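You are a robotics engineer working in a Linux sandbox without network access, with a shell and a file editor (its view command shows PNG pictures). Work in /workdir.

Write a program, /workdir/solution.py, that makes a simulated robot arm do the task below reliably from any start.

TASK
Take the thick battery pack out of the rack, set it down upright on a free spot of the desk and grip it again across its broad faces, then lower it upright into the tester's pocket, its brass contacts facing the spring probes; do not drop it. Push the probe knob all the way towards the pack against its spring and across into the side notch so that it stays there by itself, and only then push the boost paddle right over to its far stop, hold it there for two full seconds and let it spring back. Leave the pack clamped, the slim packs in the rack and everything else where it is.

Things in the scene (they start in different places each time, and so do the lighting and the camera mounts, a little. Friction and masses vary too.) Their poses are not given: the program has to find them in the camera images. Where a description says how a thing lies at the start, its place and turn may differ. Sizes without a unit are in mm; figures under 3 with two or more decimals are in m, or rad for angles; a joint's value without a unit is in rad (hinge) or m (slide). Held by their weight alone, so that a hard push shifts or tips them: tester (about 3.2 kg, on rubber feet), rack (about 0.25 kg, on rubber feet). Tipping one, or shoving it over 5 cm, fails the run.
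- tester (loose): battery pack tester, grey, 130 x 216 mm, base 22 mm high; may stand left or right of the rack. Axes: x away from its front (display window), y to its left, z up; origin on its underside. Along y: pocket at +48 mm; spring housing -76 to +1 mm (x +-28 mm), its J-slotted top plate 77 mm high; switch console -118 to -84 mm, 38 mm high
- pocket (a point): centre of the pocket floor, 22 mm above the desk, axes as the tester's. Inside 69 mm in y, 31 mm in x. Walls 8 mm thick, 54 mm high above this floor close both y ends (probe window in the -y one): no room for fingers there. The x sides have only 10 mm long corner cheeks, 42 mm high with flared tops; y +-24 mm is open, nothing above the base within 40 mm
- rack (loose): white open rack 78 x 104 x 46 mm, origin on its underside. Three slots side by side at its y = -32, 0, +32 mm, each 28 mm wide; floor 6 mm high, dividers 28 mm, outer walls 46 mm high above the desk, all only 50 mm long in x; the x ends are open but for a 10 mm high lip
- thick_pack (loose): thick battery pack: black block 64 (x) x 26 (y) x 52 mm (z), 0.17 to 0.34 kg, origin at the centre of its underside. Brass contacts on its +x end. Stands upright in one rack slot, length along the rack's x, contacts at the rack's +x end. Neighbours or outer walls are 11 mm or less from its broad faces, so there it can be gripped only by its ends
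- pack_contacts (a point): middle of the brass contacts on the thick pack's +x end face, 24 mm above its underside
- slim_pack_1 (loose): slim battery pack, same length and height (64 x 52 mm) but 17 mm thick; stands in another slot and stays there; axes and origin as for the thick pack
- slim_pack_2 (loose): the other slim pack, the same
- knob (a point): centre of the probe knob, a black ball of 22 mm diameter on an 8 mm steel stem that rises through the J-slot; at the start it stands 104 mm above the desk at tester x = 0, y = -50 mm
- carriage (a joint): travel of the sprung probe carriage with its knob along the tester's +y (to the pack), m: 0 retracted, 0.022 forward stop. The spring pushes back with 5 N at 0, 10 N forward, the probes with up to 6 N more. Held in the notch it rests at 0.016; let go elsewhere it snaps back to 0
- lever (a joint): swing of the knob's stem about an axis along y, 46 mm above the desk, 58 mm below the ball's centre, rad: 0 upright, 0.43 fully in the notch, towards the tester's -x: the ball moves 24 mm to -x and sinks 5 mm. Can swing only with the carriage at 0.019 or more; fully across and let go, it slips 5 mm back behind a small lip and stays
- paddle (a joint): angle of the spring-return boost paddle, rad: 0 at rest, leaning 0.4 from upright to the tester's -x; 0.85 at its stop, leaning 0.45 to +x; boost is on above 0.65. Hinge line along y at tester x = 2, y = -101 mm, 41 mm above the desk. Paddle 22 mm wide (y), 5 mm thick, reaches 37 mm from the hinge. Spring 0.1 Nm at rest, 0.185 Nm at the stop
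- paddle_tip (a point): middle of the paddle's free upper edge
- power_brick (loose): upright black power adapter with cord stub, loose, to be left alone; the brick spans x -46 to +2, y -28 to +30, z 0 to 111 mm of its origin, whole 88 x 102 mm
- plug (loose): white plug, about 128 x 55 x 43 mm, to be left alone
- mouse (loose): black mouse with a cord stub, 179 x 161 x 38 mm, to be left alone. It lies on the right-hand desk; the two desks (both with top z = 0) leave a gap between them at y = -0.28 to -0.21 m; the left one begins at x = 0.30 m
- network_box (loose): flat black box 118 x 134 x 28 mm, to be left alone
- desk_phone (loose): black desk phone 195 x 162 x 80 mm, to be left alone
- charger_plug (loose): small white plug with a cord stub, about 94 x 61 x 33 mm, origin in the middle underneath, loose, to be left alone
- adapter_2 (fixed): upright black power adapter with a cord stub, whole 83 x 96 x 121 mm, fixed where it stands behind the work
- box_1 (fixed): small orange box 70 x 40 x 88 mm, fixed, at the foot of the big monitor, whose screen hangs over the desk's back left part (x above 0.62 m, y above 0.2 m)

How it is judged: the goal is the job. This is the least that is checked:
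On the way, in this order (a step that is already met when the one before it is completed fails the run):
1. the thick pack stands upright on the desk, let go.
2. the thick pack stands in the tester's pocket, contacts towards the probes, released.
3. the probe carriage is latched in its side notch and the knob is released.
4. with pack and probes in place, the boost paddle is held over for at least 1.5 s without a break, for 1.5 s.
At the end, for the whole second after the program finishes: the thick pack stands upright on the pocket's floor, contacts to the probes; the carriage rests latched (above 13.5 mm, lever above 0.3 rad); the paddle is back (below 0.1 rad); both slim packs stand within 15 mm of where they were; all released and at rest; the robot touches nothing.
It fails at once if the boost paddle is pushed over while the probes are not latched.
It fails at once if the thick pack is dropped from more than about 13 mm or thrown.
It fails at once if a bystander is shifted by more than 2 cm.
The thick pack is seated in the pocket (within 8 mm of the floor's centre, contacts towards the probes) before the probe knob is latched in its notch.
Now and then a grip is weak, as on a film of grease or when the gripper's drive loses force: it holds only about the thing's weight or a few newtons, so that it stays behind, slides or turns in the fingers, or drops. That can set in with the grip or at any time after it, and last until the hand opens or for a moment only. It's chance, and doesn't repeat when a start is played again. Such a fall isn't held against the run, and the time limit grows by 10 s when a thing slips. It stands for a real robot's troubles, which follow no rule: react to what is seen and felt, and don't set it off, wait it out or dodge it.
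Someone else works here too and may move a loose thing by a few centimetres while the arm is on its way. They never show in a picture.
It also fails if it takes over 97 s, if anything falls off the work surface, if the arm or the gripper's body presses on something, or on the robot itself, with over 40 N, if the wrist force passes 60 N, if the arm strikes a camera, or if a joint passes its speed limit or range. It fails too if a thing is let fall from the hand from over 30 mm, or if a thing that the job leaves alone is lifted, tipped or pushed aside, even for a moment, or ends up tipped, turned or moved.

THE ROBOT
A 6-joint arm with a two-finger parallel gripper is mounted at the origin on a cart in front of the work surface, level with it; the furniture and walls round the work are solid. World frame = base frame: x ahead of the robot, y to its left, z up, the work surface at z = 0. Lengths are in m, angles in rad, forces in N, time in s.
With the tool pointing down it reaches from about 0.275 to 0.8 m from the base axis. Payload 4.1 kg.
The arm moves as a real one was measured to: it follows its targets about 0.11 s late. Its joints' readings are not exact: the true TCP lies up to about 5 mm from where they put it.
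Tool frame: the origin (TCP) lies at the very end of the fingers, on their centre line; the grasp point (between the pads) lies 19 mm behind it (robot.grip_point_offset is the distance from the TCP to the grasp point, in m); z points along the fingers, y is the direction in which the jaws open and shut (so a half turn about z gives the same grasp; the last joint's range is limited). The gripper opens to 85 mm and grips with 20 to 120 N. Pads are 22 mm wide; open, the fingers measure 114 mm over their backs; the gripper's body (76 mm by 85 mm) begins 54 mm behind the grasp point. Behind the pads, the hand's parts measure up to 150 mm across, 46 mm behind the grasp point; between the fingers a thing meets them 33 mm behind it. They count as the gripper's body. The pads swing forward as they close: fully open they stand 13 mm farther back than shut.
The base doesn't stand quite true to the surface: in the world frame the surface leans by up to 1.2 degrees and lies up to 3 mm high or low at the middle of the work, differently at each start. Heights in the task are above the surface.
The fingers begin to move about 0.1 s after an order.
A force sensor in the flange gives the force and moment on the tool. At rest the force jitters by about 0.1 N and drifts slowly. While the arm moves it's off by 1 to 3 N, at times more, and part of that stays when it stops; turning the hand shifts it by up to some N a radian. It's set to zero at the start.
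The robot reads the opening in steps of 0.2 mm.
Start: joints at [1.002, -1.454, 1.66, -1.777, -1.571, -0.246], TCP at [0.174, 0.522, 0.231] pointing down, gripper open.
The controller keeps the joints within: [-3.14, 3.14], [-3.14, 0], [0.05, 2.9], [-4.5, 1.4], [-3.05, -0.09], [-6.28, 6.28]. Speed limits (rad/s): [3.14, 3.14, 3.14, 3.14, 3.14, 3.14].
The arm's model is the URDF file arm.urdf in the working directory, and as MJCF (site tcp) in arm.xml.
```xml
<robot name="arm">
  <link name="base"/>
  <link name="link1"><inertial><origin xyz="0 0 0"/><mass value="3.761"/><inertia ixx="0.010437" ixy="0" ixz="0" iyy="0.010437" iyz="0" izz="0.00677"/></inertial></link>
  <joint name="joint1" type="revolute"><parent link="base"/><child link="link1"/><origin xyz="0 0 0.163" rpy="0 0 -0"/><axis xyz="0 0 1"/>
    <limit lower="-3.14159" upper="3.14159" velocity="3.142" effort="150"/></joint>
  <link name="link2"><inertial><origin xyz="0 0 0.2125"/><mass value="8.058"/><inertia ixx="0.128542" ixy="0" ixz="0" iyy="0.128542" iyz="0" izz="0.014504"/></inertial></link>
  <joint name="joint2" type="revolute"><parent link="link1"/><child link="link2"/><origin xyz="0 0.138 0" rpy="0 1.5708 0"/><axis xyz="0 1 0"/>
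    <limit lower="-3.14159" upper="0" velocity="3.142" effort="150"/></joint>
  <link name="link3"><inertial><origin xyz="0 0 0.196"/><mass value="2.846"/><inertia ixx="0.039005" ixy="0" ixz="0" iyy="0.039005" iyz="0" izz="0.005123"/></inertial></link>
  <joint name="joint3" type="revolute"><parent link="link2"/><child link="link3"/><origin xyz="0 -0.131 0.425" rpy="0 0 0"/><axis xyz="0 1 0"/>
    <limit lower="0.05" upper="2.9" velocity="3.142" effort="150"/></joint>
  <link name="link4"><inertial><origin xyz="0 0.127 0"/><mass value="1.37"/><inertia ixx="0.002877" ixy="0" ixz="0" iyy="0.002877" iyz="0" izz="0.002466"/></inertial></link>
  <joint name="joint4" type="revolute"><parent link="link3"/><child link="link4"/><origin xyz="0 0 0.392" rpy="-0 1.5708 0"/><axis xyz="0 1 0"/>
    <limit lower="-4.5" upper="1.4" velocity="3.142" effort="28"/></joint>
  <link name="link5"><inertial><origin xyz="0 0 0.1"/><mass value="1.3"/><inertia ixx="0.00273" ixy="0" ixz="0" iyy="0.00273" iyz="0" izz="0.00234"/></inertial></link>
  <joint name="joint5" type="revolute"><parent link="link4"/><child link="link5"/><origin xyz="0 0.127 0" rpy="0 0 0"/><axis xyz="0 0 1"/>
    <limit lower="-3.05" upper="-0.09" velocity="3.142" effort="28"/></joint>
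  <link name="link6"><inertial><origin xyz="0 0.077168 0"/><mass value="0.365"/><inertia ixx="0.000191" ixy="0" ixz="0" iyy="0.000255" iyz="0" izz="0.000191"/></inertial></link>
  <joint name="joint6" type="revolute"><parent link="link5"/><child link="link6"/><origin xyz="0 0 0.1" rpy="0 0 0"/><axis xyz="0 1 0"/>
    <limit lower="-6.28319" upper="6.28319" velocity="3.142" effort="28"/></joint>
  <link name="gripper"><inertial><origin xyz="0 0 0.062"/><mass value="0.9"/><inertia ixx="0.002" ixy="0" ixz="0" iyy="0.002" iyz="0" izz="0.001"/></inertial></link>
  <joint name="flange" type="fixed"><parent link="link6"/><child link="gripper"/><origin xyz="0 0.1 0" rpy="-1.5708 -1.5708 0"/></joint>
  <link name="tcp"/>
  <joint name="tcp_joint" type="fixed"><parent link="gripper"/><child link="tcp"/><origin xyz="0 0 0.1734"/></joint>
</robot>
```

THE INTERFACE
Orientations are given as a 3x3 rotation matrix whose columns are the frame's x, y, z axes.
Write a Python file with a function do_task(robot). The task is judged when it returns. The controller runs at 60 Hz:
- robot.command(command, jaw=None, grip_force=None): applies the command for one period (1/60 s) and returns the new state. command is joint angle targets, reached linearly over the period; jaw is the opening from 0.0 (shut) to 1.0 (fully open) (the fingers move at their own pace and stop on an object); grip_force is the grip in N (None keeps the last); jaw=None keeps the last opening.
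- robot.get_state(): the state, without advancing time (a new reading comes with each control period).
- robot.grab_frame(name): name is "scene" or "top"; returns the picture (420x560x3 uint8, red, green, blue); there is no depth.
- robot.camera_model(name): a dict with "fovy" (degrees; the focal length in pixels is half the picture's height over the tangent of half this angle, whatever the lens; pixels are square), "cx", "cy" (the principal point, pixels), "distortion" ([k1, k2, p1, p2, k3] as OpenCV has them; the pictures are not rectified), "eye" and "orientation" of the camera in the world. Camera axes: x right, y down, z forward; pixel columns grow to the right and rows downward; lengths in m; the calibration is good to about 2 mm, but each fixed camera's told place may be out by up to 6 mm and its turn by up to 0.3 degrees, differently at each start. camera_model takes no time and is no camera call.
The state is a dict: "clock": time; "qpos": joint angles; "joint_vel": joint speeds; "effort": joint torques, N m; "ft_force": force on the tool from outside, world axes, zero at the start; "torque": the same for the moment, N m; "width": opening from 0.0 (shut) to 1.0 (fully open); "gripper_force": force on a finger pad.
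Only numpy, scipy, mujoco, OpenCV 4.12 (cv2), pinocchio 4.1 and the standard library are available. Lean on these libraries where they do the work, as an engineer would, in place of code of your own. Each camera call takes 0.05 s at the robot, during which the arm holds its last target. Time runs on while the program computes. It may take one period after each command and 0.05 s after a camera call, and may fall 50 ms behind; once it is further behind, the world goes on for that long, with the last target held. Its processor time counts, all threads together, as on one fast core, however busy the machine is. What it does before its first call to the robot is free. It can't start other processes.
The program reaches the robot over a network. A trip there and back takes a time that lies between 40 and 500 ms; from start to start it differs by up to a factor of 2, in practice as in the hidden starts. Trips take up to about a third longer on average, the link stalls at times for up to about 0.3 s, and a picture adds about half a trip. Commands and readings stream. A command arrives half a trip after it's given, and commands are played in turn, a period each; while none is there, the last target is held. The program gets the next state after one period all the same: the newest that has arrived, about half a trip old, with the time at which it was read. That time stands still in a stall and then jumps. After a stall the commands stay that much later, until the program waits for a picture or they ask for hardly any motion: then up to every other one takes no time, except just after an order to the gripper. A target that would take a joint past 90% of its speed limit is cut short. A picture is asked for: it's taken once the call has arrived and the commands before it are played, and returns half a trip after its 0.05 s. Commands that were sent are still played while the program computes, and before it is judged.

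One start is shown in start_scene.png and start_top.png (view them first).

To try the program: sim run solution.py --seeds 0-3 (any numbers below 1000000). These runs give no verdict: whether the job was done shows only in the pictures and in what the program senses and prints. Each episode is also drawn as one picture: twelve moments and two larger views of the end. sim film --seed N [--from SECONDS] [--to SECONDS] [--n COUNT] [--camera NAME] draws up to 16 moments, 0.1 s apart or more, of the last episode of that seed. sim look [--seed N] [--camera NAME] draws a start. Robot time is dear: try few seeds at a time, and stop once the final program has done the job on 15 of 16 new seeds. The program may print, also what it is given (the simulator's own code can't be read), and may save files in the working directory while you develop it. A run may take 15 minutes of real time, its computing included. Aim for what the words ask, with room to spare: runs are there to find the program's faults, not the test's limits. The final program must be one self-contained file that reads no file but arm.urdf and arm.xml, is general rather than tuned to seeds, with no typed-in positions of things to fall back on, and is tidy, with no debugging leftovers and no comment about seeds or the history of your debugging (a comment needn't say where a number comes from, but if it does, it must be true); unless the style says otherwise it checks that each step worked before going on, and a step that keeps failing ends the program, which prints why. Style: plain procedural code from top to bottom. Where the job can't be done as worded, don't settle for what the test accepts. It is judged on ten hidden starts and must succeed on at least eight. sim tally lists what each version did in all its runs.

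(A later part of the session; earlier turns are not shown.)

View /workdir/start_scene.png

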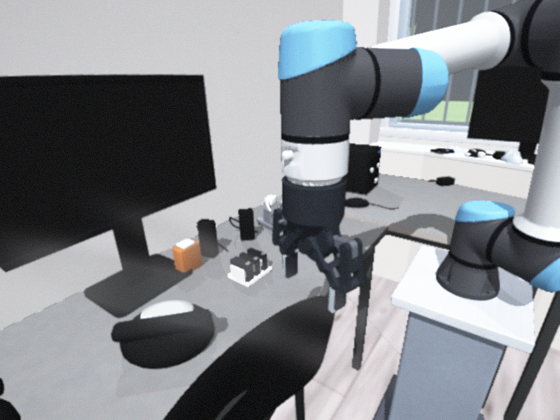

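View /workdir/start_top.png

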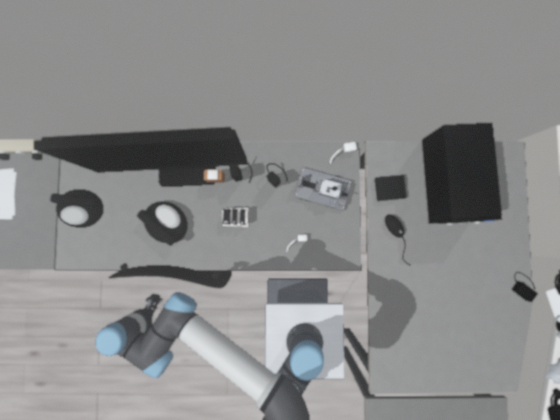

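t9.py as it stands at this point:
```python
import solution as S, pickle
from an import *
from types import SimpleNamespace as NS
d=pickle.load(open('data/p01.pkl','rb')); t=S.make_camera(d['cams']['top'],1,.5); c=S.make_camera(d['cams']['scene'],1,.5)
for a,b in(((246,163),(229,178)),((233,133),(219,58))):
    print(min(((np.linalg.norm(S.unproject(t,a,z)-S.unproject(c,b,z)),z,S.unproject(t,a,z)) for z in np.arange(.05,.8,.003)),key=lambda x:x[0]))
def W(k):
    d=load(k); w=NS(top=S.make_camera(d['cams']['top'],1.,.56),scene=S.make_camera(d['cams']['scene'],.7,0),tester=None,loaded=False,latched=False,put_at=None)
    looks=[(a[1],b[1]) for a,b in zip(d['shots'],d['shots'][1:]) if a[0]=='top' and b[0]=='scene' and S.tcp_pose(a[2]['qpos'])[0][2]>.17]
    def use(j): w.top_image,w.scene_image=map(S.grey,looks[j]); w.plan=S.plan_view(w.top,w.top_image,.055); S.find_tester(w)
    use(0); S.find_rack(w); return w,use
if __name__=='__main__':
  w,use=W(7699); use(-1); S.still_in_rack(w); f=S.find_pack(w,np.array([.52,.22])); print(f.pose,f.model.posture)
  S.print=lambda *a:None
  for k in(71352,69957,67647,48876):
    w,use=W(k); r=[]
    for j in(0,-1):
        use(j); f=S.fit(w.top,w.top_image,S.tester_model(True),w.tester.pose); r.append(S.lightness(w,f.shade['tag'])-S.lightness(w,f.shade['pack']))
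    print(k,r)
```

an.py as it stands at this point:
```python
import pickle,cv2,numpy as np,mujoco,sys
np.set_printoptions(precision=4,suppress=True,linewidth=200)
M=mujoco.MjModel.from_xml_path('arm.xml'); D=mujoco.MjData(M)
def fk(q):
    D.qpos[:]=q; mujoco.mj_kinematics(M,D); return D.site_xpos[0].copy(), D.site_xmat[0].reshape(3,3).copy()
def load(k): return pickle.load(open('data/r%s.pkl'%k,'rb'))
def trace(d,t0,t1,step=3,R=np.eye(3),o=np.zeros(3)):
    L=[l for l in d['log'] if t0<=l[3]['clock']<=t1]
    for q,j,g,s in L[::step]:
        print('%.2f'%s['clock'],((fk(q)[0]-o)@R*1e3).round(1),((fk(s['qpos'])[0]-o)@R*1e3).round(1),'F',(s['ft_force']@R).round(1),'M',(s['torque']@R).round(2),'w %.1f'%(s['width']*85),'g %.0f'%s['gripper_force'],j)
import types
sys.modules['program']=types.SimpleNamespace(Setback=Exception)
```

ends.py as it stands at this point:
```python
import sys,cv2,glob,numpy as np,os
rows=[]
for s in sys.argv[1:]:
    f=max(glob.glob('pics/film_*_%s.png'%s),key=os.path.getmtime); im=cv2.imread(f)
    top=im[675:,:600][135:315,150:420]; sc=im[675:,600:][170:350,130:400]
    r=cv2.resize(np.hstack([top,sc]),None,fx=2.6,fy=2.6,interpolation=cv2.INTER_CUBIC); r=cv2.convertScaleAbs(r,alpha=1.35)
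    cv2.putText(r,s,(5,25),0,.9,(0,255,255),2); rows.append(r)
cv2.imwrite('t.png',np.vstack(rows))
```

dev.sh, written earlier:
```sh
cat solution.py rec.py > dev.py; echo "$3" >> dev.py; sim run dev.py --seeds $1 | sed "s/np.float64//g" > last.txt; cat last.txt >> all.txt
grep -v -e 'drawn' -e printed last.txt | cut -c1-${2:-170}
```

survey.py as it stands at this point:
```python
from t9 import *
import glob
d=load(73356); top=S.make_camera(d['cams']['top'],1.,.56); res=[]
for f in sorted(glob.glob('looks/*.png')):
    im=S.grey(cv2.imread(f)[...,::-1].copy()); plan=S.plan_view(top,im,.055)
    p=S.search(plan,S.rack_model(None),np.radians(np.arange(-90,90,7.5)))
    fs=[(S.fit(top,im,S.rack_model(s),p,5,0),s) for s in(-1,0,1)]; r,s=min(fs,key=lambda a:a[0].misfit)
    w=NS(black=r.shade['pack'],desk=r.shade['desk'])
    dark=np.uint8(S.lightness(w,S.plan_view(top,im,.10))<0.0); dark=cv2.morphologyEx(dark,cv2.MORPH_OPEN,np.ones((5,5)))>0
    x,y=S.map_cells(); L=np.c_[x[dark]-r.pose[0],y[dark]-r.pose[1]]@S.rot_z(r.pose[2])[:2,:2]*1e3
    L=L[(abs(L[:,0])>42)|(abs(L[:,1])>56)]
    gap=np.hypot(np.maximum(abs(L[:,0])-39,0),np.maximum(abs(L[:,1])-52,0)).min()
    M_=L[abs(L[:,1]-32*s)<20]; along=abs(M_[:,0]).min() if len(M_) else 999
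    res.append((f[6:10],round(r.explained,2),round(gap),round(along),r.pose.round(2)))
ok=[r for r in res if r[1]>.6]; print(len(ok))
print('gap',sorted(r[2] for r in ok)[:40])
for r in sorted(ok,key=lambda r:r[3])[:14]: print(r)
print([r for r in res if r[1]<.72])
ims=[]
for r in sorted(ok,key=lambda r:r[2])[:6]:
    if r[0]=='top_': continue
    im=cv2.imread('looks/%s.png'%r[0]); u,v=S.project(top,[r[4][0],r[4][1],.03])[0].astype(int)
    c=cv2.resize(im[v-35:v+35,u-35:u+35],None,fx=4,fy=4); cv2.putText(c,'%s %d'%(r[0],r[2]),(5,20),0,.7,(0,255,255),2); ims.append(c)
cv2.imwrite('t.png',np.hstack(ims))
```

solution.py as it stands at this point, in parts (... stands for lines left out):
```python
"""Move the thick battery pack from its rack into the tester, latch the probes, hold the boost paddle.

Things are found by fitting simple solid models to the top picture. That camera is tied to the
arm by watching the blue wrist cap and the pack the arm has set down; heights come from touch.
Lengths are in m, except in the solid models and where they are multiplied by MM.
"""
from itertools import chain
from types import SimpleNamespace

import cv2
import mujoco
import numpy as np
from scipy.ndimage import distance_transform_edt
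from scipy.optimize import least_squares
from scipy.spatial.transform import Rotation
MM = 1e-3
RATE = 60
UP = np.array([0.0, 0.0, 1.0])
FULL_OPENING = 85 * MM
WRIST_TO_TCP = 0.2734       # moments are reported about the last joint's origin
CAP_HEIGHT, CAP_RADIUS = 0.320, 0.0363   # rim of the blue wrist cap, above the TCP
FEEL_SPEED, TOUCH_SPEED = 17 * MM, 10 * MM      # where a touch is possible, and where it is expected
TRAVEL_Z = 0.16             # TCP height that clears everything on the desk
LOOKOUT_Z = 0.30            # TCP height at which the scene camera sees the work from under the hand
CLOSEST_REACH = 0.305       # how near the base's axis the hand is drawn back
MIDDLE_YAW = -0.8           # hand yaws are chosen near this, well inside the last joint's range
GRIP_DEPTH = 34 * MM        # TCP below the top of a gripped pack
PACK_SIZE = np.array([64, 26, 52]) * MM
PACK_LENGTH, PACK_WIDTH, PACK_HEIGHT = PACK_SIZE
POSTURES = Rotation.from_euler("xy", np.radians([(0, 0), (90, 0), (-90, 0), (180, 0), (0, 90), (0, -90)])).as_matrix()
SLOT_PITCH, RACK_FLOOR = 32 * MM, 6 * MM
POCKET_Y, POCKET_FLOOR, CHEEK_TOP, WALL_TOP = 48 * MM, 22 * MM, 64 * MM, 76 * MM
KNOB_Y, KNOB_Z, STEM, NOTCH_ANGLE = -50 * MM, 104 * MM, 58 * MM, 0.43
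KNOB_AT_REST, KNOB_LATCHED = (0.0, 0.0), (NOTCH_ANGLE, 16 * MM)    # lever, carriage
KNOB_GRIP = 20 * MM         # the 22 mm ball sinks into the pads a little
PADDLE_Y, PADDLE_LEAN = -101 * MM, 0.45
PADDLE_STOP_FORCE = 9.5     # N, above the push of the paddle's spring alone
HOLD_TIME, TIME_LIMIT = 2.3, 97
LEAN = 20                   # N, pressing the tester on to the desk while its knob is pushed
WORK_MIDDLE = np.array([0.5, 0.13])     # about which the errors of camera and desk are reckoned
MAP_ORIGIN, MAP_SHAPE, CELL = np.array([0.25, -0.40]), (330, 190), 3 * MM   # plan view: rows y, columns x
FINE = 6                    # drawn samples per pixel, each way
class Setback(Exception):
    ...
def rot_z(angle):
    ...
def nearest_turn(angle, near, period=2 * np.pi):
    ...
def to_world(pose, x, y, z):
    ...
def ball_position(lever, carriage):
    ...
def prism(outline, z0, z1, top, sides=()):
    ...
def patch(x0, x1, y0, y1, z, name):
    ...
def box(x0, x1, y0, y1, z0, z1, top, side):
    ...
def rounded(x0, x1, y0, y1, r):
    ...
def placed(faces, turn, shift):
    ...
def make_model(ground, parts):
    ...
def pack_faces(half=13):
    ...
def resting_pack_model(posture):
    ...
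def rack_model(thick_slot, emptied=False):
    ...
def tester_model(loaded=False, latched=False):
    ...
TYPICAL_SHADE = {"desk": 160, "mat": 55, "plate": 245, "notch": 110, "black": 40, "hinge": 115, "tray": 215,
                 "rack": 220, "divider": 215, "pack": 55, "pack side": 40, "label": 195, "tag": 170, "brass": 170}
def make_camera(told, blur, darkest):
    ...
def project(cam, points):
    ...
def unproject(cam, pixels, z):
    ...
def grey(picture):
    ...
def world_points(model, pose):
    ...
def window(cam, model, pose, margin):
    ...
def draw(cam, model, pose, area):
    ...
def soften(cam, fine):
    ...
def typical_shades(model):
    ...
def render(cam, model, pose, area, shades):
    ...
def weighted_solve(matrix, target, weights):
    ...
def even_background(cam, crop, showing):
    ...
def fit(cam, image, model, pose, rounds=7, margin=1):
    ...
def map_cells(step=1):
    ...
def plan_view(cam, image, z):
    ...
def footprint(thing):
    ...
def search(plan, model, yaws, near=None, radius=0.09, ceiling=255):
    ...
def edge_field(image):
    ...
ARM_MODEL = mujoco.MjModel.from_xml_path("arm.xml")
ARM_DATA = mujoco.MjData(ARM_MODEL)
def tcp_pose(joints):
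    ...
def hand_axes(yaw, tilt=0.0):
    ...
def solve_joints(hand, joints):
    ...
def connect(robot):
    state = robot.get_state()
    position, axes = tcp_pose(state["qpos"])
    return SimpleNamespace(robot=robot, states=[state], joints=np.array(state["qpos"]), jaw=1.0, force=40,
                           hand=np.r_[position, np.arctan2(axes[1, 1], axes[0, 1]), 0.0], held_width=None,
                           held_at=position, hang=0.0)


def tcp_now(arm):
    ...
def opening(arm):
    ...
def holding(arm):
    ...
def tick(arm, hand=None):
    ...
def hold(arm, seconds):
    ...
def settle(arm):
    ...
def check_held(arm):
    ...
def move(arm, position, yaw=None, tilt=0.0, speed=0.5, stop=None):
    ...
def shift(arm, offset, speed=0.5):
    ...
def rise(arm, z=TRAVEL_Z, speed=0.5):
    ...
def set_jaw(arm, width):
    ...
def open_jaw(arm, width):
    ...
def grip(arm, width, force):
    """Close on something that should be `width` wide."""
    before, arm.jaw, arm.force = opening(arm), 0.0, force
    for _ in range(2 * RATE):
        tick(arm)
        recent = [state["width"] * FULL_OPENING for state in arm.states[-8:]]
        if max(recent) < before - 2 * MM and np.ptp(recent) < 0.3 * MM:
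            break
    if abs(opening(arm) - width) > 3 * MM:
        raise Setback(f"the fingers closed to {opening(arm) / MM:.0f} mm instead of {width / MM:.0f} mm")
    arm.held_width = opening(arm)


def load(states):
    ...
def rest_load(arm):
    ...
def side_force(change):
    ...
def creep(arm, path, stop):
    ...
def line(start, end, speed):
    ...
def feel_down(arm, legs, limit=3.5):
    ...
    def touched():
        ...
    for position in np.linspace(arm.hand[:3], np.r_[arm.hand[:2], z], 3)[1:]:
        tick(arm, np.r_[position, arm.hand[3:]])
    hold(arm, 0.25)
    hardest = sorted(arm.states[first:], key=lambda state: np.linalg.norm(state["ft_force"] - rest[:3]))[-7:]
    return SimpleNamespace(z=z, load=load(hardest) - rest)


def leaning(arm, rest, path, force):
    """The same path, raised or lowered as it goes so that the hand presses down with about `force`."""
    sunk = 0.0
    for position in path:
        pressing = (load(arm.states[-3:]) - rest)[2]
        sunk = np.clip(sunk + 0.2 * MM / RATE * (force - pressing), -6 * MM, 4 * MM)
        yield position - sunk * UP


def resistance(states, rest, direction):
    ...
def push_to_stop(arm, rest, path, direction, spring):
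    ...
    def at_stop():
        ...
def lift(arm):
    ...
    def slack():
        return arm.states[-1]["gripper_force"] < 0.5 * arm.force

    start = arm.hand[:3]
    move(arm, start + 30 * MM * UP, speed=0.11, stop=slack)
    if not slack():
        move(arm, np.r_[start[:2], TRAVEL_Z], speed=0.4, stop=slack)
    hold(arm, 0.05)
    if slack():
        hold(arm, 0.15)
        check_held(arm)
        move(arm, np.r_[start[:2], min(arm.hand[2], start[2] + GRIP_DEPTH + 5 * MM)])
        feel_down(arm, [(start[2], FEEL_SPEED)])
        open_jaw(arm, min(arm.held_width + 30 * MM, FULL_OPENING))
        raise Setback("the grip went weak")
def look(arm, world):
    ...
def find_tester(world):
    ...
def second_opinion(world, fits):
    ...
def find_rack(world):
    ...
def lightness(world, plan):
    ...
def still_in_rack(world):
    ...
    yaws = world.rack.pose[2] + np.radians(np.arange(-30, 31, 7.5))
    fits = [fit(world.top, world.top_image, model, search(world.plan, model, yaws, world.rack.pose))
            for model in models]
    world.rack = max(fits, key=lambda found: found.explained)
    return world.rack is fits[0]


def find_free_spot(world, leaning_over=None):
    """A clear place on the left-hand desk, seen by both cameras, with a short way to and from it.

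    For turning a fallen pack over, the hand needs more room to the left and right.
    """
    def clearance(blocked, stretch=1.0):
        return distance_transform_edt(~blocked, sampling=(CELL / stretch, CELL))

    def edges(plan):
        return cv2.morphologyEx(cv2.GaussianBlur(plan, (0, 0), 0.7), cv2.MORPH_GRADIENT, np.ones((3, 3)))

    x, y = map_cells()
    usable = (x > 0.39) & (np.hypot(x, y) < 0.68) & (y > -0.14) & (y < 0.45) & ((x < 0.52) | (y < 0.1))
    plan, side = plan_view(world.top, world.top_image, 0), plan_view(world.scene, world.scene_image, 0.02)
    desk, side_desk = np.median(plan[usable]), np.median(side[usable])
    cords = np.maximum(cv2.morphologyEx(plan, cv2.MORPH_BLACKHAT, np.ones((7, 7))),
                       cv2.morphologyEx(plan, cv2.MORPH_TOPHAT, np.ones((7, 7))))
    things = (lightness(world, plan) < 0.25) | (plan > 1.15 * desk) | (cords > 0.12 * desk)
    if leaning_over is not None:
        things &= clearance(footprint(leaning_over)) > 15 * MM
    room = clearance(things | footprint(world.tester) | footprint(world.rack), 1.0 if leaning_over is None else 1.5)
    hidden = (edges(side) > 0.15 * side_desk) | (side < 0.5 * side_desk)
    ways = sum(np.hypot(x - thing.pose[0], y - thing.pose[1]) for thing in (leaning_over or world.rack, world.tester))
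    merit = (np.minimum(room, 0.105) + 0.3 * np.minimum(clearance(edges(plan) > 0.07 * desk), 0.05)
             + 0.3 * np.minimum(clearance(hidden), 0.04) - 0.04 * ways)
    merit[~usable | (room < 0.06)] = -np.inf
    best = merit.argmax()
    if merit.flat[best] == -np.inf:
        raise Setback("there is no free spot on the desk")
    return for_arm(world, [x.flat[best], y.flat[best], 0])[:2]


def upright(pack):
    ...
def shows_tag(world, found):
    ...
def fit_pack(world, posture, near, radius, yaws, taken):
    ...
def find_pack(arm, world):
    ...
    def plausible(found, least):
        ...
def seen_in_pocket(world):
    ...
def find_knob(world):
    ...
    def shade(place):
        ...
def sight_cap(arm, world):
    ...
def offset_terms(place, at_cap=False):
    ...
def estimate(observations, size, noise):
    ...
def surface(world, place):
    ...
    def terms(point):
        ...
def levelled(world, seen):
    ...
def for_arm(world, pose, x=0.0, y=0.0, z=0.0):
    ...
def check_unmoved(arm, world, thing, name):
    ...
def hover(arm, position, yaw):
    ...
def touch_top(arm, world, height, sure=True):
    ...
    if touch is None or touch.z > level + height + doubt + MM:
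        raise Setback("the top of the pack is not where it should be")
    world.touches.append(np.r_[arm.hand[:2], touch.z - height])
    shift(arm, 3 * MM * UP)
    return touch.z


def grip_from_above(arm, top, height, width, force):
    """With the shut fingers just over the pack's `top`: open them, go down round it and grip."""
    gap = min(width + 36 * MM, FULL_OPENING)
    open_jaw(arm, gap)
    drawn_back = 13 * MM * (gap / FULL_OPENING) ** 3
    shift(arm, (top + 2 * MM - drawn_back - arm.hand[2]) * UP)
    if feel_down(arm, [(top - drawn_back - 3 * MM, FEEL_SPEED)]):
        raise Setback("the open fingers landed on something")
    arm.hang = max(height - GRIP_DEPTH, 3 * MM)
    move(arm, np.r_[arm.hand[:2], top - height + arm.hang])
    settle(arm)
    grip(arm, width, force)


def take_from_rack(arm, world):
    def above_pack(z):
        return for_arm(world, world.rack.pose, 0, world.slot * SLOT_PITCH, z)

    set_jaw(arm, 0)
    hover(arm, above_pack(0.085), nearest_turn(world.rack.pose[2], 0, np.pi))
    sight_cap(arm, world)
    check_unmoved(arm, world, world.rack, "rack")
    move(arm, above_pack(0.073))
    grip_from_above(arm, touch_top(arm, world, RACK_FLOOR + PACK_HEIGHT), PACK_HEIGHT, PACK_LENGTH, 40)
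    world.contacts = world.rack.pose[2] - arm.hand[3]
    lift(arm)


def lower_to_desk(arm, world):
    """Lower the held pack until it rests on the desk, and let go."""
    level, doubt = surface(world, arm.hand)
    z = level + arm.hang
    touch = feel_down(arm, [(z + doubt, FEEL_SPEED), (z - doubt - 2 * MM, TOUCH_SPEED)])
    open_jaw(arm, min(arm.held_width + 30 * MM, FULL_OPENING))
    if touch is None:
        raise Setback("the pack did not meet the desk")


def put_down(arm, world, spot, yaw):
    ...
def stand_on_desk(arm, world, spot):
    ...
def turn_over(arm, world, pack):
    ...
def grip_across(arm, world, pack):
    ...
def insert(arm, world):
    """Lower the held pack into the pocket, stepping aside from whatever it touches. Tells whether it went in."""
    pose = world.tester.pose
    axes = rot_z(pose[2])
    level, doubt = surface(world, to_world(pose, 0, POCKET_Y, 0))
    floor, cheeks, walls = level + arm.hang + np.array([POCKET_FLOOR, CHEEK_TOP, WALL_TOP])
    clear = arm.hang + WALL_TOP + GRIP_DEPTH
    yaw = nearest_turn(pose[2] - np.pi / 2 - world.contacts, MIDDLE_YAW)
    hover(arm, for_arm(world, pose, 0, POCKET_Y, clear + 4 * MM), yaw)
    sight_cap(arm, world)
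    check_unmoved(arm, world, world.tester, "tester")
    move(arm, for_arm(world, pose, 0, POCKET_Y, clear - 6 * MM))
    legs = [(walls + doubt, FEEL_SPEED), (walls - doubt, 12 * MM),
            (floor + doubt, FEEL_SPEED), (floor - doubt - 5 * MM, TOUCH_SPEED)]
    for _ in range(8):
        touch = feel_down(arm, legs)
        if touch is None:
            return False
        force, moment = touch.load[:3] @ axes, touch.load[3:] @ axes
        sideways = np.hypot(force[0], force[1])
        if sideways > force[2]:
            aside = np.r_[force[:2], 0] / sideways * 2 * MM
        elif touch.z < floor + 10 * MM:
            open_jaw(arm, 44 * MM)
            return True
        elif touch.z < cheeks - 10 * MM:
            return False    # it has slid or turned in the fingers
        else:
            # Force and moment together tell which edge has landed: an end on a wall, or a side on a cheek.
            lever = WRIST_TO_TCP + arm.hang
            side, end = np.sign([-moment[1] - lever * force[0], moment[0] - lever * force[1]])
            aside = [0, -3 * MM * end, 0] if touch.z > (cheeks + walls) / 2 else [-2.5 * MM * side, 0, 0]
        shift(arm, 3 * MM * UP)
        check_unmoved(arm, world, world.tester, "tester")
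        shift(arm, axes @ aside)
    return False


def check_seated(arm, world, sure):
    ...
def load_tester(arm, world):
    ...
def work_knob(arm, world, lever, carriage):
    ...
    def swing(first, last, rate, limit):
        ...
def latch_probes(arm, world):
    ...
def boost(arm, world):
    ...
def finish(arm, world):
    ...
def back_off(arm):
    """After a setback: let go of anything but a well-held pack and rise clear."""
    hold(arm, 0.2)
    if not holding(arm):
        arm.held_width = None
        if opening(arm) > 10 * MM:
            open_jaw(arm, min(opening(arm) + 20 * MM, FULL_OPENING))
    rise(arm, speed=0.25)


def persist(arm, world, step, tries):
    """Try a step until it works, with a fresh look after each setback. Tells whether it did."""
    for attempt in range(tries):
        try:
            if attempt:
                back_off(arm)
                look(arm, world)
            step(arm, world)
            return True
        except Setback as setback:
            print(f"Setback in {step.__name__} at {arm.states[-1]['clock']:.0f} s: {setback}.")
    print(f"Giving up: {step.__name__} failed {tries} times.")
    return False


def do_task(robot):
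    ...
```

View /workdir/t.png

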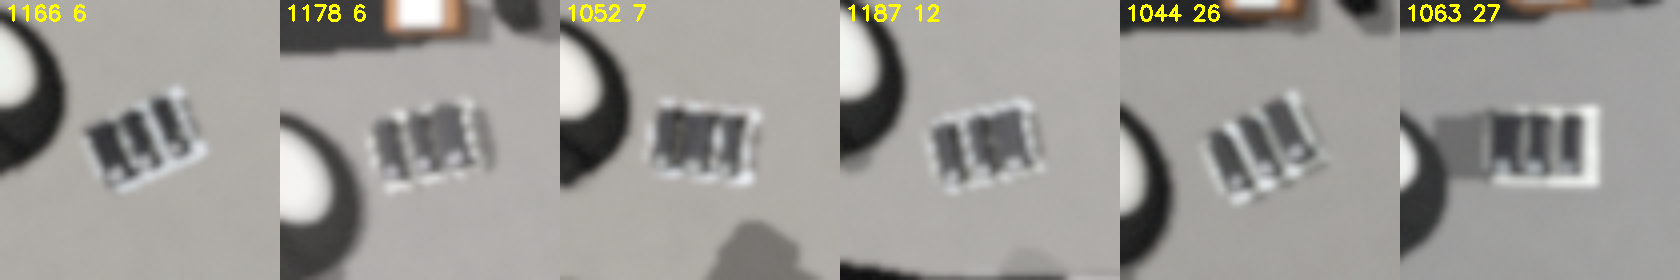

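```bash
cd /workdir && cp v5.py solution.py && python - <<'EOF'
s=open('solution.py').read()
def rep(a,b):
    global s
    assert s.count(a)==1,(s.count(a),a)
    s=s.replace(a,b)
def between(a,b,new):
    global s
    i=s.index(a); j=s.index(b,i); s=s[:i]+new+s[j:]
rep("held_at=position, hang=0.0)","held_at=position, hang=0.0, gap=FULL_OPENING)")
rep('''    """Close on something that should be `width` wide."""
    before, arm.jaw, arm.force = opening(arm), 0.0, force
''','''    """Close on something that should be `width` wide, remembering the gap that there was room for."""
    arm.gap, arm.jaw, arm.force = opening(arm), 0.0, force
''')
rep("if max(recent) < before - 2 * MM and","if max(recent) < arm.gap - 2 * MM and")
rep('''        open_jaw(arm, min(arm.held_width + 30 * MM, FULL_OPENING))
        raise Setback("the grip went weak")''','''        open_jaw(arm, arm.gap)
        raise Setback("the grip went weak")''')
rep('''        if opening(arm) > 10 * MM:
            open_jaw(arm, min(opening(arm) + 20 * MM, FULL_OPENING))
''','''        if arm.jaw == 0 and opening(arm) > 10 * MM:
            open_jaw(arm, arm.gap)
''')
rep('''def leaning(arm''','''def landing_point(touch, depth):
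    """Where a touch `depth` below the TCP was, seen from above and reckoned from the hand's axis."""
    force, moment, lever = touch.load[:3], touch.load[3:], WRIST_TO_TCP + depth
    return np.array([-moment[1] - lever * force[0], moment[0] - lever * force[1], 0.0]) / max(force[2], 1.0)


def leaning(arm''')
rep('''            # Force and moment together tell which edge has landed: an end on a wall, or a side on a cheek.
            lever = WRIST_TO_TCP + arm.hang
            side, end = np.sign([-moment[1] - lever * force[0], moment[0] - lever * force[1]])
''','''            # An end has landed on a wall, or, lower down, a side on a cheek.
            side, end, _ = np.sign(landing_point(touch, arm.hang) @ axes)
''')
rep("        force, moment = touch.load[:3] @ axes, touch.load[3:] @ axes\n","        force = touch.load[:3] @ axes\n")
rep('''def find_free_spot(world''','''def clutter(world, plan, desk):
    """Where the plan view of the desk, whose shade is `desk`, shows something dark, light or thin."""
    cords = np.maximum(cv2.morphologyEx(plan, cv2.MORPH_BLACKHAT, np.ones((7, 7))),
                       cv2.morphologyEx(plan, cv2.MORPH_TOPHAT, np.ones((7, 7))))
    return (lightness(world, plan) < 0.25) | (plan > 1.15 * desk) | (cords > 0.12 * desk)


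def rack_is_cramped(world):
    """Whether anything stands where the knuckles of the wide open hand would come down round the thick pack."""
    centre = to_world(world.rack.pose, 0, world.slot * SLOT_PITCH, 0)
    along, aside = np.moveaxis(np.abs((np.dstack(map_cells()) - centre[:2]) @ rot_z(world.rack.pose[2])[:2, :2]), 2, 0)
    plan = plan_view(world.top, world.top_image, 0)
    things = clutter(world, plan, np.median(plan[np.hypot(along, aside) < 0.1])) | footprint(world.tester)
    return things[(along > 60 * MM) & (along < 87 * MM) & (aside < 24 * MM)].any()


def find_free_spot(world''')
rep('''    cords = np.maximum(cv2.morphologyEx(plan, cv2.MORPH_BLACKHAT, np.ones((7, 7))),
                       cv2.morphologyEx(plan, cv2.MORPH_TOPHAT, np.ones((7, 7))))
    things = (lightness(world, plan) < 0.25) | (plan > 1.15 * desk) | (cords > 0.12 * desk)
''','''    things = clutter(world, plan, desk)
''')
between("def grip_from_above","def take_from_rack",'''def grip_from_above(arm, top, height, width, force, cramped=False):
    """With the shut fingers just over the pack's `top`: open them, go down round it and grip.

    Where it is cramped they open only a little and feel their way right down.
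    """
    gap = min(width + (9 if cramped else 36) * MM, FULL_OPENING)
    open_jaw(arm, gap)
    arm.hang = max(height - GRIP_DEPTH, 3 * MM)
    bottom, tips_at_top = top - height + arm.hang, top - 13 * MM * (gap / FULL_OPENING) ** 3
    if not cramped:
        shift(arm, (tips_at_top + 2 * MM - arm.hand[2]) * UP)
    jaws = rot_z(arm.hand[3])[:, 0]
    for _ in range(4):
        touch = feel_down(arm, [(bottom if cramped else tips_at_top - 3 * MM, 12 * MM if cramped else FEEL_SPEED)])
        if touch is None:
            move(arm, np.r_[arm.hand[:2], bottom])
            settle(arm)
            return grip(arm, width, force)
        # Step towards a fingertip that is on the pack, or away from a knuckle that is on something beside it.
        out = landing_point(touch, 0) @ jaws
        shift(arm, 3 * MM * UP)
        shift(arm, 2 * MM * np.sign(out) * (1 if abs(out) < gap / 2 + 20 * MM else -1) * jaws)
    raise Setback("the open fingers keep landing on something")


''')
rep('''    grip_from_above(arm, touch_top(arm, world, RACK_FLOOR + PACK_HEIGHT), PACK_HEIGHT, PACK_LENGTH, 40)
''','''    top = touch_top(arm, world, RACK_FLOOR + PACK_HEIGHT)
    grip_from_above(arm, top, PACK_HEIGHT, PACK_LENGTH, 40, rack_is_cramped(world))
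''')
open('solution.py','w').write(s)
EOF
awk 'length>120{print FILENAME": "FNR": "length}' solution.py
cat > survey2.py <<'EOF'
from t9 import *
import glob
d=load(73356); top=S.make_camera(d['cams']['top'],1.,.56); res=[]
for f in sorted(glob.glob('looks/1*.png')):
    im=S.grey(cv2.imread(f)[...,::-1].copy()); plan=S.plan_view(top,im,.055)
    p=S.search(plan,S.rack_model(None),np.radians(np.arange(-90,90,7.5)))
    fs=[(S.fit(top,im,S.rack_model(s),p,5,0),s) for s in(-1,0,1)]; r,s=min(fs,key=lambda a:a[0].misfit)
    w=NS(black=r.shade['pack'],desk=r.shade['desk'],top=top,top_image=im,plan=plan,rack=r,slot=s,tester=None,loaded=False,latched=False); S.find_tester(w)
    if S.rack_is_cramped(w): res.append((f[6:10],r.pose))
print(len(res),[r[0] for r in res])
ims=[]
for n,p in res[:40]:
    im=cv2.imread('looks/%s.png'%n); u,v=S.project(top,[p[0],p[1],.03])[0].astype(int)
    c=cv2.resize(im[v-30:v+30,u-30:u+30],None,fx=3,fy=3); cv2.putText(c,n,(5,20),0,.6,(0,255,255),2); ims.append(c)
ims+=[0*ims[0]]*(-len(ims)%8)
cv2.imwrite('t.png',np.vstack([np.hstack(ims[i:i+8]) for i in range(0,len(ims),8)]))
EOF
python survey2.py | tail -1
```

View /workdir/t.png

```text
29 ['1002', '1014', '1017', '1022', '1023', '1027', '1030', '1034', '1036', '1037', '1046', '1050', '1053', '1054', '1073', '1077', '1081', '1092', '1117', '1132', '1149', '1165', '1179', '1180', '1181', '1184', '1192', '1193', '1195']
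```

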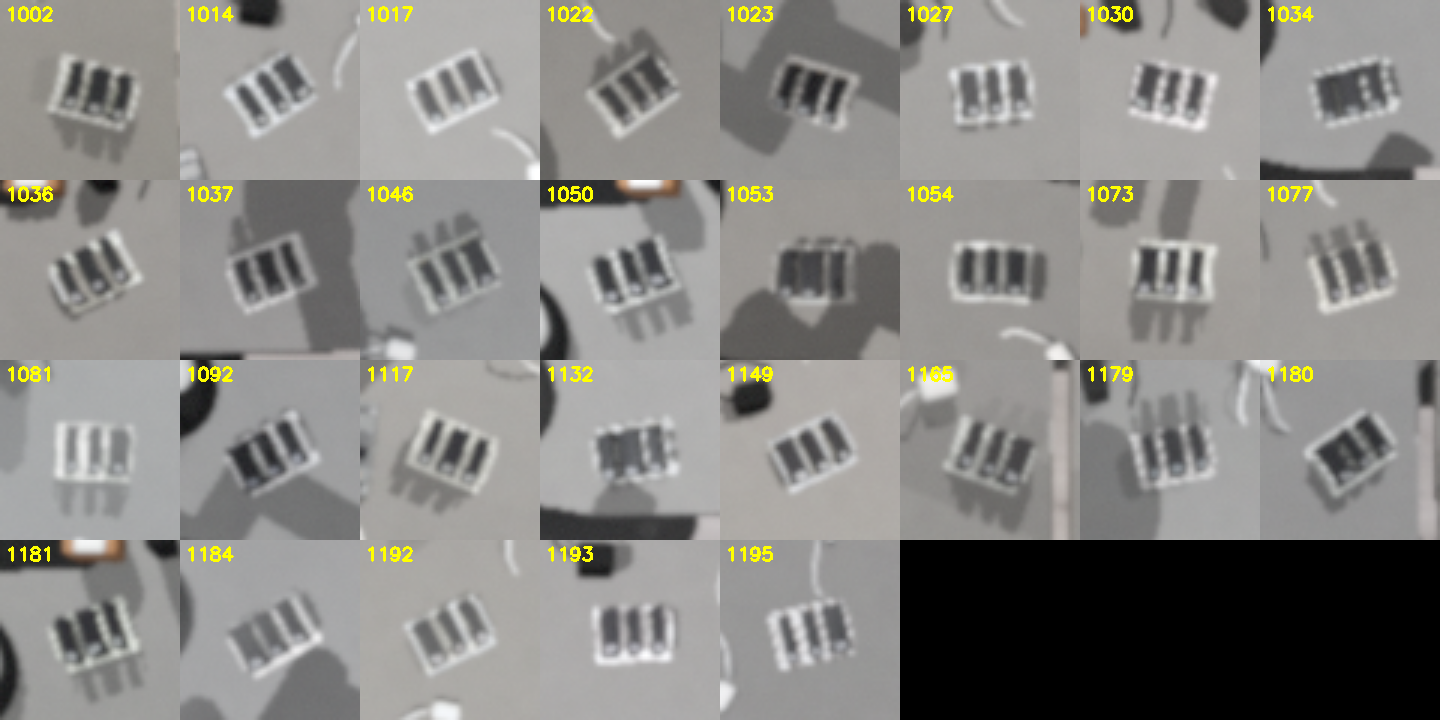

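```bash
cd /workdir && sh dev.sh 116,1193,1050 170 "STOP_AT=17" | grep -v creep; sim tally | tail -1
```

```text
seed 116: ran (18.38 s, 0.33 s of it while the program computed)
  peaks (forces smoothed over 0.04 s; joint_speed as a share of its limit): {'wrist_N': 23.24, 'joint_speed': 0.35}
      1.7 find_tester (array([ 0.6189, -0.0041,  0.3022]), (0.91))
      1.9 still_in_rack (True, array([ 0.442 ,  0.1743, -0.1643]), 1, (0.97))
      1.9 find_free_spot [ 0.463 -0.094]
      5.7 feel_down ((0.0623), array([-5.6438, -0.8896, 19.2677, -0.1832,  1.4924,  0.    ]))
     10.0 feel_down None
    data/r73356.pkl
seed 1193: ran (18.38 s, 0.34 s of it while the program computed)
  peaks (forces smoothed over 0.04 s; joint_speed as a share of its limit): {'wrist_N': 22.18, 'joint_speed': 0.68}
      1.7 find_tester (array([ 0.484 ,  0.3777, -0.2618]), (0.86))
      1.9 still_in_rack (True, array([0.6004, 0.0074, 0.0101]), 1, (0.93))
      1.9 find_free_spot [ 0.454 -0.025]
      6.4 feel_down ((0.0618), array([-4.6984,  0.8931, 16.168 ,  0.2402,  1.4151, -0.0019]))
     10.6 feel_down None
    data/r91032.pkl
seed 1050: ran (18.4 s, 0.3 s of it while the program computed)
  peaks (forces smoothed over 0.04 s; joint_speed as a share of its limit): {'wrist_N': 15.22, 'joint_speed': 0.68}
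      1.7 find_tester (array([ 0.6449, -0.0875, -0.2503]), (0.83))
      1.9 still_in_rack (True, array([0.5535, 0.3944, 0.352 ]), -1, (0.93))
      1.9 find_free_spot [0.517 0.185]
      6.7 feel_down ((0.0568), array([-3.9107, -1.9105, 13.6317, -0.5823,  1.1068, -0.0024]))
     11.0 feel_down None
    data/r9796.pkl
3 run
The program as it stands hasn't run.
```

```bash
cd /workdir && python -c "
from an import *
from scipy.spatial.transform import Rotation as Ro
trace(load(73356),8.5,13,6,Ro.from_euler('z',-.164).as_matrix(),np.array([0.4499, 0.1997,0]))
for k in (73356,91032,9796):
  trace(load(k),16.5,17,40)
" | cut -c1-130; sim tally | tail -2
```

```text
8.51 [-0.1  0.  43.5] [-0.1  0.  45.6] F [0.2 0.6 0.4] M [-0.02  0.    0.01] w 72.9 g 0 0.8588235294117648
8.61 [-0.1  0.  42.3] [-0.1 -0.  44.4] F [0.5 0.4 0.2] M [-0.02  0.01  0.  ] w 72.9 g 0 0.8588235294117648
8.71 [-0.1  0.  41.1] [-0.1  0.  43.2] F [-0.1  0.6  0.6] M [-0.01  0.01 -0.  ] w 72.9 g 0 0.8588235294117648
8.81 [-0.1  0.  39.9] [-0.1  0.  42. ] F [0.1 0.2 0.5] M [-0.01  0.    0.  ] w 72.9 g 0 0.8588235294117648
8.91 [-0.1  0.  38.7] [-0.1  0.  40.9] F [0.3 0.1 0.4] M [-0.01  0.01 -0.  ] w 72.9 g 0 0.8588235294117648
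9.01 [-0.1  0.  37.5] [-0.1  0.  39.6] F [-0.1  0.7  0.6] M [-0.01 -0.    0.  ] w 72.9 g 0 0.8588235294117648
9.11 [-0.1  0.  36.3] [-0.1  0.  38.5] F [-0.2  0.5  0.5] M [-0.01 -0.01 -0.  ] w 72.9 g 0 0.8588235294117648
9.21 [-0.1  0.  35.1] [-0.1  0.  37.3] F [0.5 0.6 0.3] M [-0.01  0.    0.  ] w 72.9 g 0 0.8588235294117648
9.31 [-0.1  0.  33.9] [-0.1  0.  36.1] F [0.3 0.5 0.3] M [-0.02  0.   -0.  ] w 72.9 g 0 0.8588235294117648
9.41 [-0.1  0.  32.7] [-0.1  0.  34.9] F [0.7 0.9 0.2] M [-0.  0.  0.] w 72.9 g 0 0.8588235294117648
9.51 [-0.1  0.  31.5] [-0.1  0.  33.7] F [-0.2  0.5  0.6] M [-0.01 -0.01 -0.01] w 72.9 g 0 0.8588235294117648
9.61 [-0.1  0.  30.3] [-0.1  0.  32.5] F [-0.   0.3  0.4] M [-0.01 -0.    0.  ] w 72.9 g 0 0.8588235294117648
9.71 [-0.1  0.  29.1] [-0.1  0.  31.3] F [-0.2  1.1  0.2] M [-0.02  0.    0.  ] w 72.9 g 0 0.8588235294117648
9.81 [-0.1  0.  28.3] [-0.1  0.  30.1] F [-0.2  0.9  0. ] M [-0.01 -0.01  0.  ] w 72.9 g 0 0.8588235294117648
9.91 [-0.1  0.  28.3] [-0.1  0.  29. ] F [0.3 1.2 0.6] M [-0.02 -0.    0.01] w 72.9 g 0 0.8588235294117648
10.01 [-0.1  0.  28.3] [-0.1  0.  28.4] F [-0.2  1.   0.4] M [-0.02 -0.02  0.  ] w 72.9 g 0 0.8588235294117648
10.11 [-0.1  0.  28.3] [-0.1  0.  28.3] F [0.  0.9 0.6] M [-0.02 -0.01  0.  ] w 72.9 g 0 0.8588235294117648
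10.21 [-0.1  0.  28.3] [-0.1  0.  28.3] F [0.1 1.3 0.7] M [-0.02 -0.01  0.  ] w 72.9 g 0 0.0
10.31 [-0.1  0.  28.3] [-0.1  0.  28.3] F [-0.3  0.8  0.4] M [-0.02 -0.01  0.  ] w 72.9 g 0 0.0
10.41 [-0.1  0.  28.3] [-0.1  0.  28.4] F [0.  1.2 0.3] M [-0.02 -0.01 -0.  ] w 68.4 g 0 0.0
10.51 [-0.1  0.  28.3] [ 0.2  0.1 28.7] F [-0.5  0.4  5.6] M [-0.06  0.19  0.01] w 63.2 g 44 0.0
10.61 [-0.1  0.  28.4] [ 0.2  0.1 28.7] F [-0.3  0.8  5.3] M [-0.04  0.19  0.01] w 63.2 g 44 0.0
10.71 [-0.1  0.  32. ] [ 0.2  0.1 28.7] F [-0.4  0.7  5.3] M [-0.03  0.15  0.01] w 63.2 g 44 0.0
10.81 [-0.1  0.  41.5] [-0.2 -0.  29.2] F [ 0.3  0.8 -2.5] M [-0.01  0.02 -0.  ] w 63.0 g 44 0.0
10.91 [-0.1  0.  52.1] [-0.4 -0.1 34.1] F [ 0.1  0.9 -3.3] M [-0.   -0.01 -0.  ] w 63.0 g 44 0.0
11.01 [-0.1  0.  57.8] [-0.3 -0.  43.6] F [ 0.4  0.5 -1.9] M [ 0.   -0.01 -0.  ] w 63.0 g 44 0.0
11.11 [-0.1  0.  58.6] [-0.1  0.  52.8] F [ 0.6  1.2 -1.3] M [-0.01 -0.01  0.  ] w 63.0 g 44 0.0
11.21 [-0.1  0.  68.1] [-0.   0.  57.2] F [ 0.1  1.1 -1.9] M [-0.   -0.02 -0.  ] w 63.0 g 44 0.0
11.31 [-0.1  0.  95. ] [-0.4 -0.1 60.3] F [ 0.2  0.7 -4.1] M [-0.   -0.    0.01] w 63.0 g 44 0.0
11.41 [ -0.1   0.  128.8] [-0.6 -0.2 74.3] F [ 0.6 -0.9 -5.1] M [-0.01  0.01  0.  ] w 63.0 g 44 0.0
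11.51 [ -0.1   0.  153.1] [ -0.1  -0.  102.1] F [ 0.2  1.5 -2.3] M [-0.01 -0.01 -0.  ] w 63.0 g 44 0.0
11.61 [ -0.1   0.  160. ] [  0.4   0.2 133. ] F [ 0.7  1.  -0.5] M [-0.   -0.02  0.01] w 63.0 g 44 0.0
11.71 [ -0.1  -0.  160. ] [  0.5   0.2 152.9] F [-0.2 -0.  -0.1] M [-0.02 -0.   -0.  ] w 63.0 g 44 0.0
11.81 [  0.3  -1.5 160. ] [  0.1   0.1 158.9] F [ 0.3  0.6 -1.7] M [-0.    0.01  0.  ] w 63.0 g 44 0.0
11.91 [  1.5  -7.5 160. ] [ -0.1  -0.3 159.7] F [-0.5  1.2 -2.5] M [0.04 0.01 0.01] w 63.0 g 44 0.0
12.01 [  4.1 -19.6 160. ] [  0.5  -3.  159.8] F [-0.9  1.1 -2.5] M [0.1  0.02 0.01] w 63.0 g 44 0.0
12.11 [  8.1 -38.4 160. ] [  2.  -10.4 159.8] F [-0.5  1.5 -2.7] M [0.13 0.02 0.  ] w 63.0 g 44 0.0
12.21 [ 13.4 -63.4 160. ] [  4.9 -23.8 159.8] F [ 0.9  1.8 -2.8] M [ 0.15  0.02 -0.  ] w 63.0 g 44 0.0
12.31 [ 19.7 -93.4 160. ] [  9.2 -43.8 159.8] F [ 0.1 -0.2 -1.9] M [0.14 0.02 0.01] w 63.0 g 44 0.0
12.41 [  26.8 -126.6  160. ] [ 14.8 -69.7 159.8] F [-1.  -1.  -3.1] M [0.11 0.01 0.  ] w 63.0 g 44 0.0
12.51 [  34. -161.  160.] [  21.4 -100.1  159.9] F [-0.1 -0.6 -0.8] M [ 0.08  0.   -0.  ] w 63.0 g 44 0.0
12.61 [  41.1 -194.2  160. ] [  28.6 -133.3  159.9] F [ 1.7 -1.  -1.5] M [ 0.05 -0.    0.01] w 63.0 g 44 0.0
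12.71 [  47.4 -224.2  160. ] [  35.8 -167.2  159.9] F [-0.3 -1.2 -2. ] M [-0.   -0.02 -0.  ] w 63.0 g 44 0.0
12.81 [  52.7 -249.2  160. ] [  42.6 -199.6  159.9] F [ 0.6 -3.4 -2.2] M [-0.04 -0.03  0.01] w 63.0 g 44 0.0
12.91 [  56.7 -268.   160. ] [  48.6 -228.4  159.8] F [ 0.7 -4.4 -1.9] M [-0.06 -0.05 -0.  ] w 63.0 g 44 0.0
16.51 [463.  -94.   23.6] [462.9 -93.9  25.3] F [-1.8 -3.7 -1.8] M [ 0.07 -0.04  0.01] w 63.0 g 44 0.0
16.51 [454.  -25.   25.8] [453.8 -24.9  27.5] F [-5.6  1.6 -2. ] M [-0.02 -0.03 -0.08] w 62.9 g 54 0.0
16.50 [517.  185.   29.8] [516.9 185.   32.8] F [-2.4 -1.  -2. ] M [ 0.   -0.01  0.05] w 63.0 g 45 0.0
version 25, dev.py: 3 runs, on seeds 116,1050,1193; peak wrist force 23 N, highest fall 0 mm, largest shift of a thing to be left alone 1 mm
The program as it stands hasn't run.
```

```bash
cd /workdir && python - <<'EOF'
s=open('solution.py').read()
a='''    print(f"Giving up: {step.__name__} failed {tries} times.")
'''
assert a in s
s=s.replace(a,a+'''    with suppress(Setback):
        back_off(arm)
''').replace("from itertools import chain","from contextlib import suppress\nfrom itertools import chain")
open('solution.py','w').write(s)
EOF
cp solution.py v6.py; sim run solution.py --seeds 120-123 | tee -a final.txt | grep -v drawn; python ends.py 120 121 122 123
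```

View /workdir/t.png

```text
seed 120: ran (67.88 s, 0.48 s of it while the program computed)
  peaks (forces smoothed over 0.04 s; joint_speed as a share of its limit): {'wrist_N': 28.87, 'joint_speed': 0.68}
  printed:
    The pack is seated in the pocket.
    The knob is latched in its notch.
    The paddle was held at its stop for 2.3 s, with at least 18 N.
    Done after 66 s.
seed 121: ran (64.18 s, 0.48 s of it while the program computed)
  peaks (forces smoothed over 0.04 s; joint_speed as a share of its limit): {'wrist_N': 28.14, 'joint_speed': 0.68}; upsets: ['tester was moved 15 mm at 11.3 s']
  printed:
    The pack is seated in the pocket.
    The knob is latched in its notch.
    The paddle was held at its stop for 2.3 s, with at least 17 N.
    Done after 63 s.
seed 122: ran (71.96 s, 0.41 s of it while the program computed)
  peaks (forces smoothed over 0.04 s; joint_speed as a share of its limit): {'wrist_N': 28.56, 'joint_speed': 0.68}; upsets: ['tester was moved 25 mm at 28.2 s']
  printed:
    Setback in load_tester at 29 s: the tester has been moved.
    The pack is seated in the pocket.
    The knob is latched in its notch.
    The paddle was held at its stop for 2.3 s, with at least 18 N.
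    Done after 71 s.
seed 123: ran (65.45 s, 0.67 s of it while the program computed)
  peaks (forces smoothed over 0.04 s; joint_speed as a share of its limit): {'wrist_N': 29.43, 'joint_speed': 0.68}; upsets: ['tester was moved 18 mm at 12.1 s']
  printed:
    The pack is seated in the pocket.
    The knob is latched in its notch.
    The paddle was held at its stop for 2.3 s, with at least 17 N.
    Done after 64 s.
4 run
```

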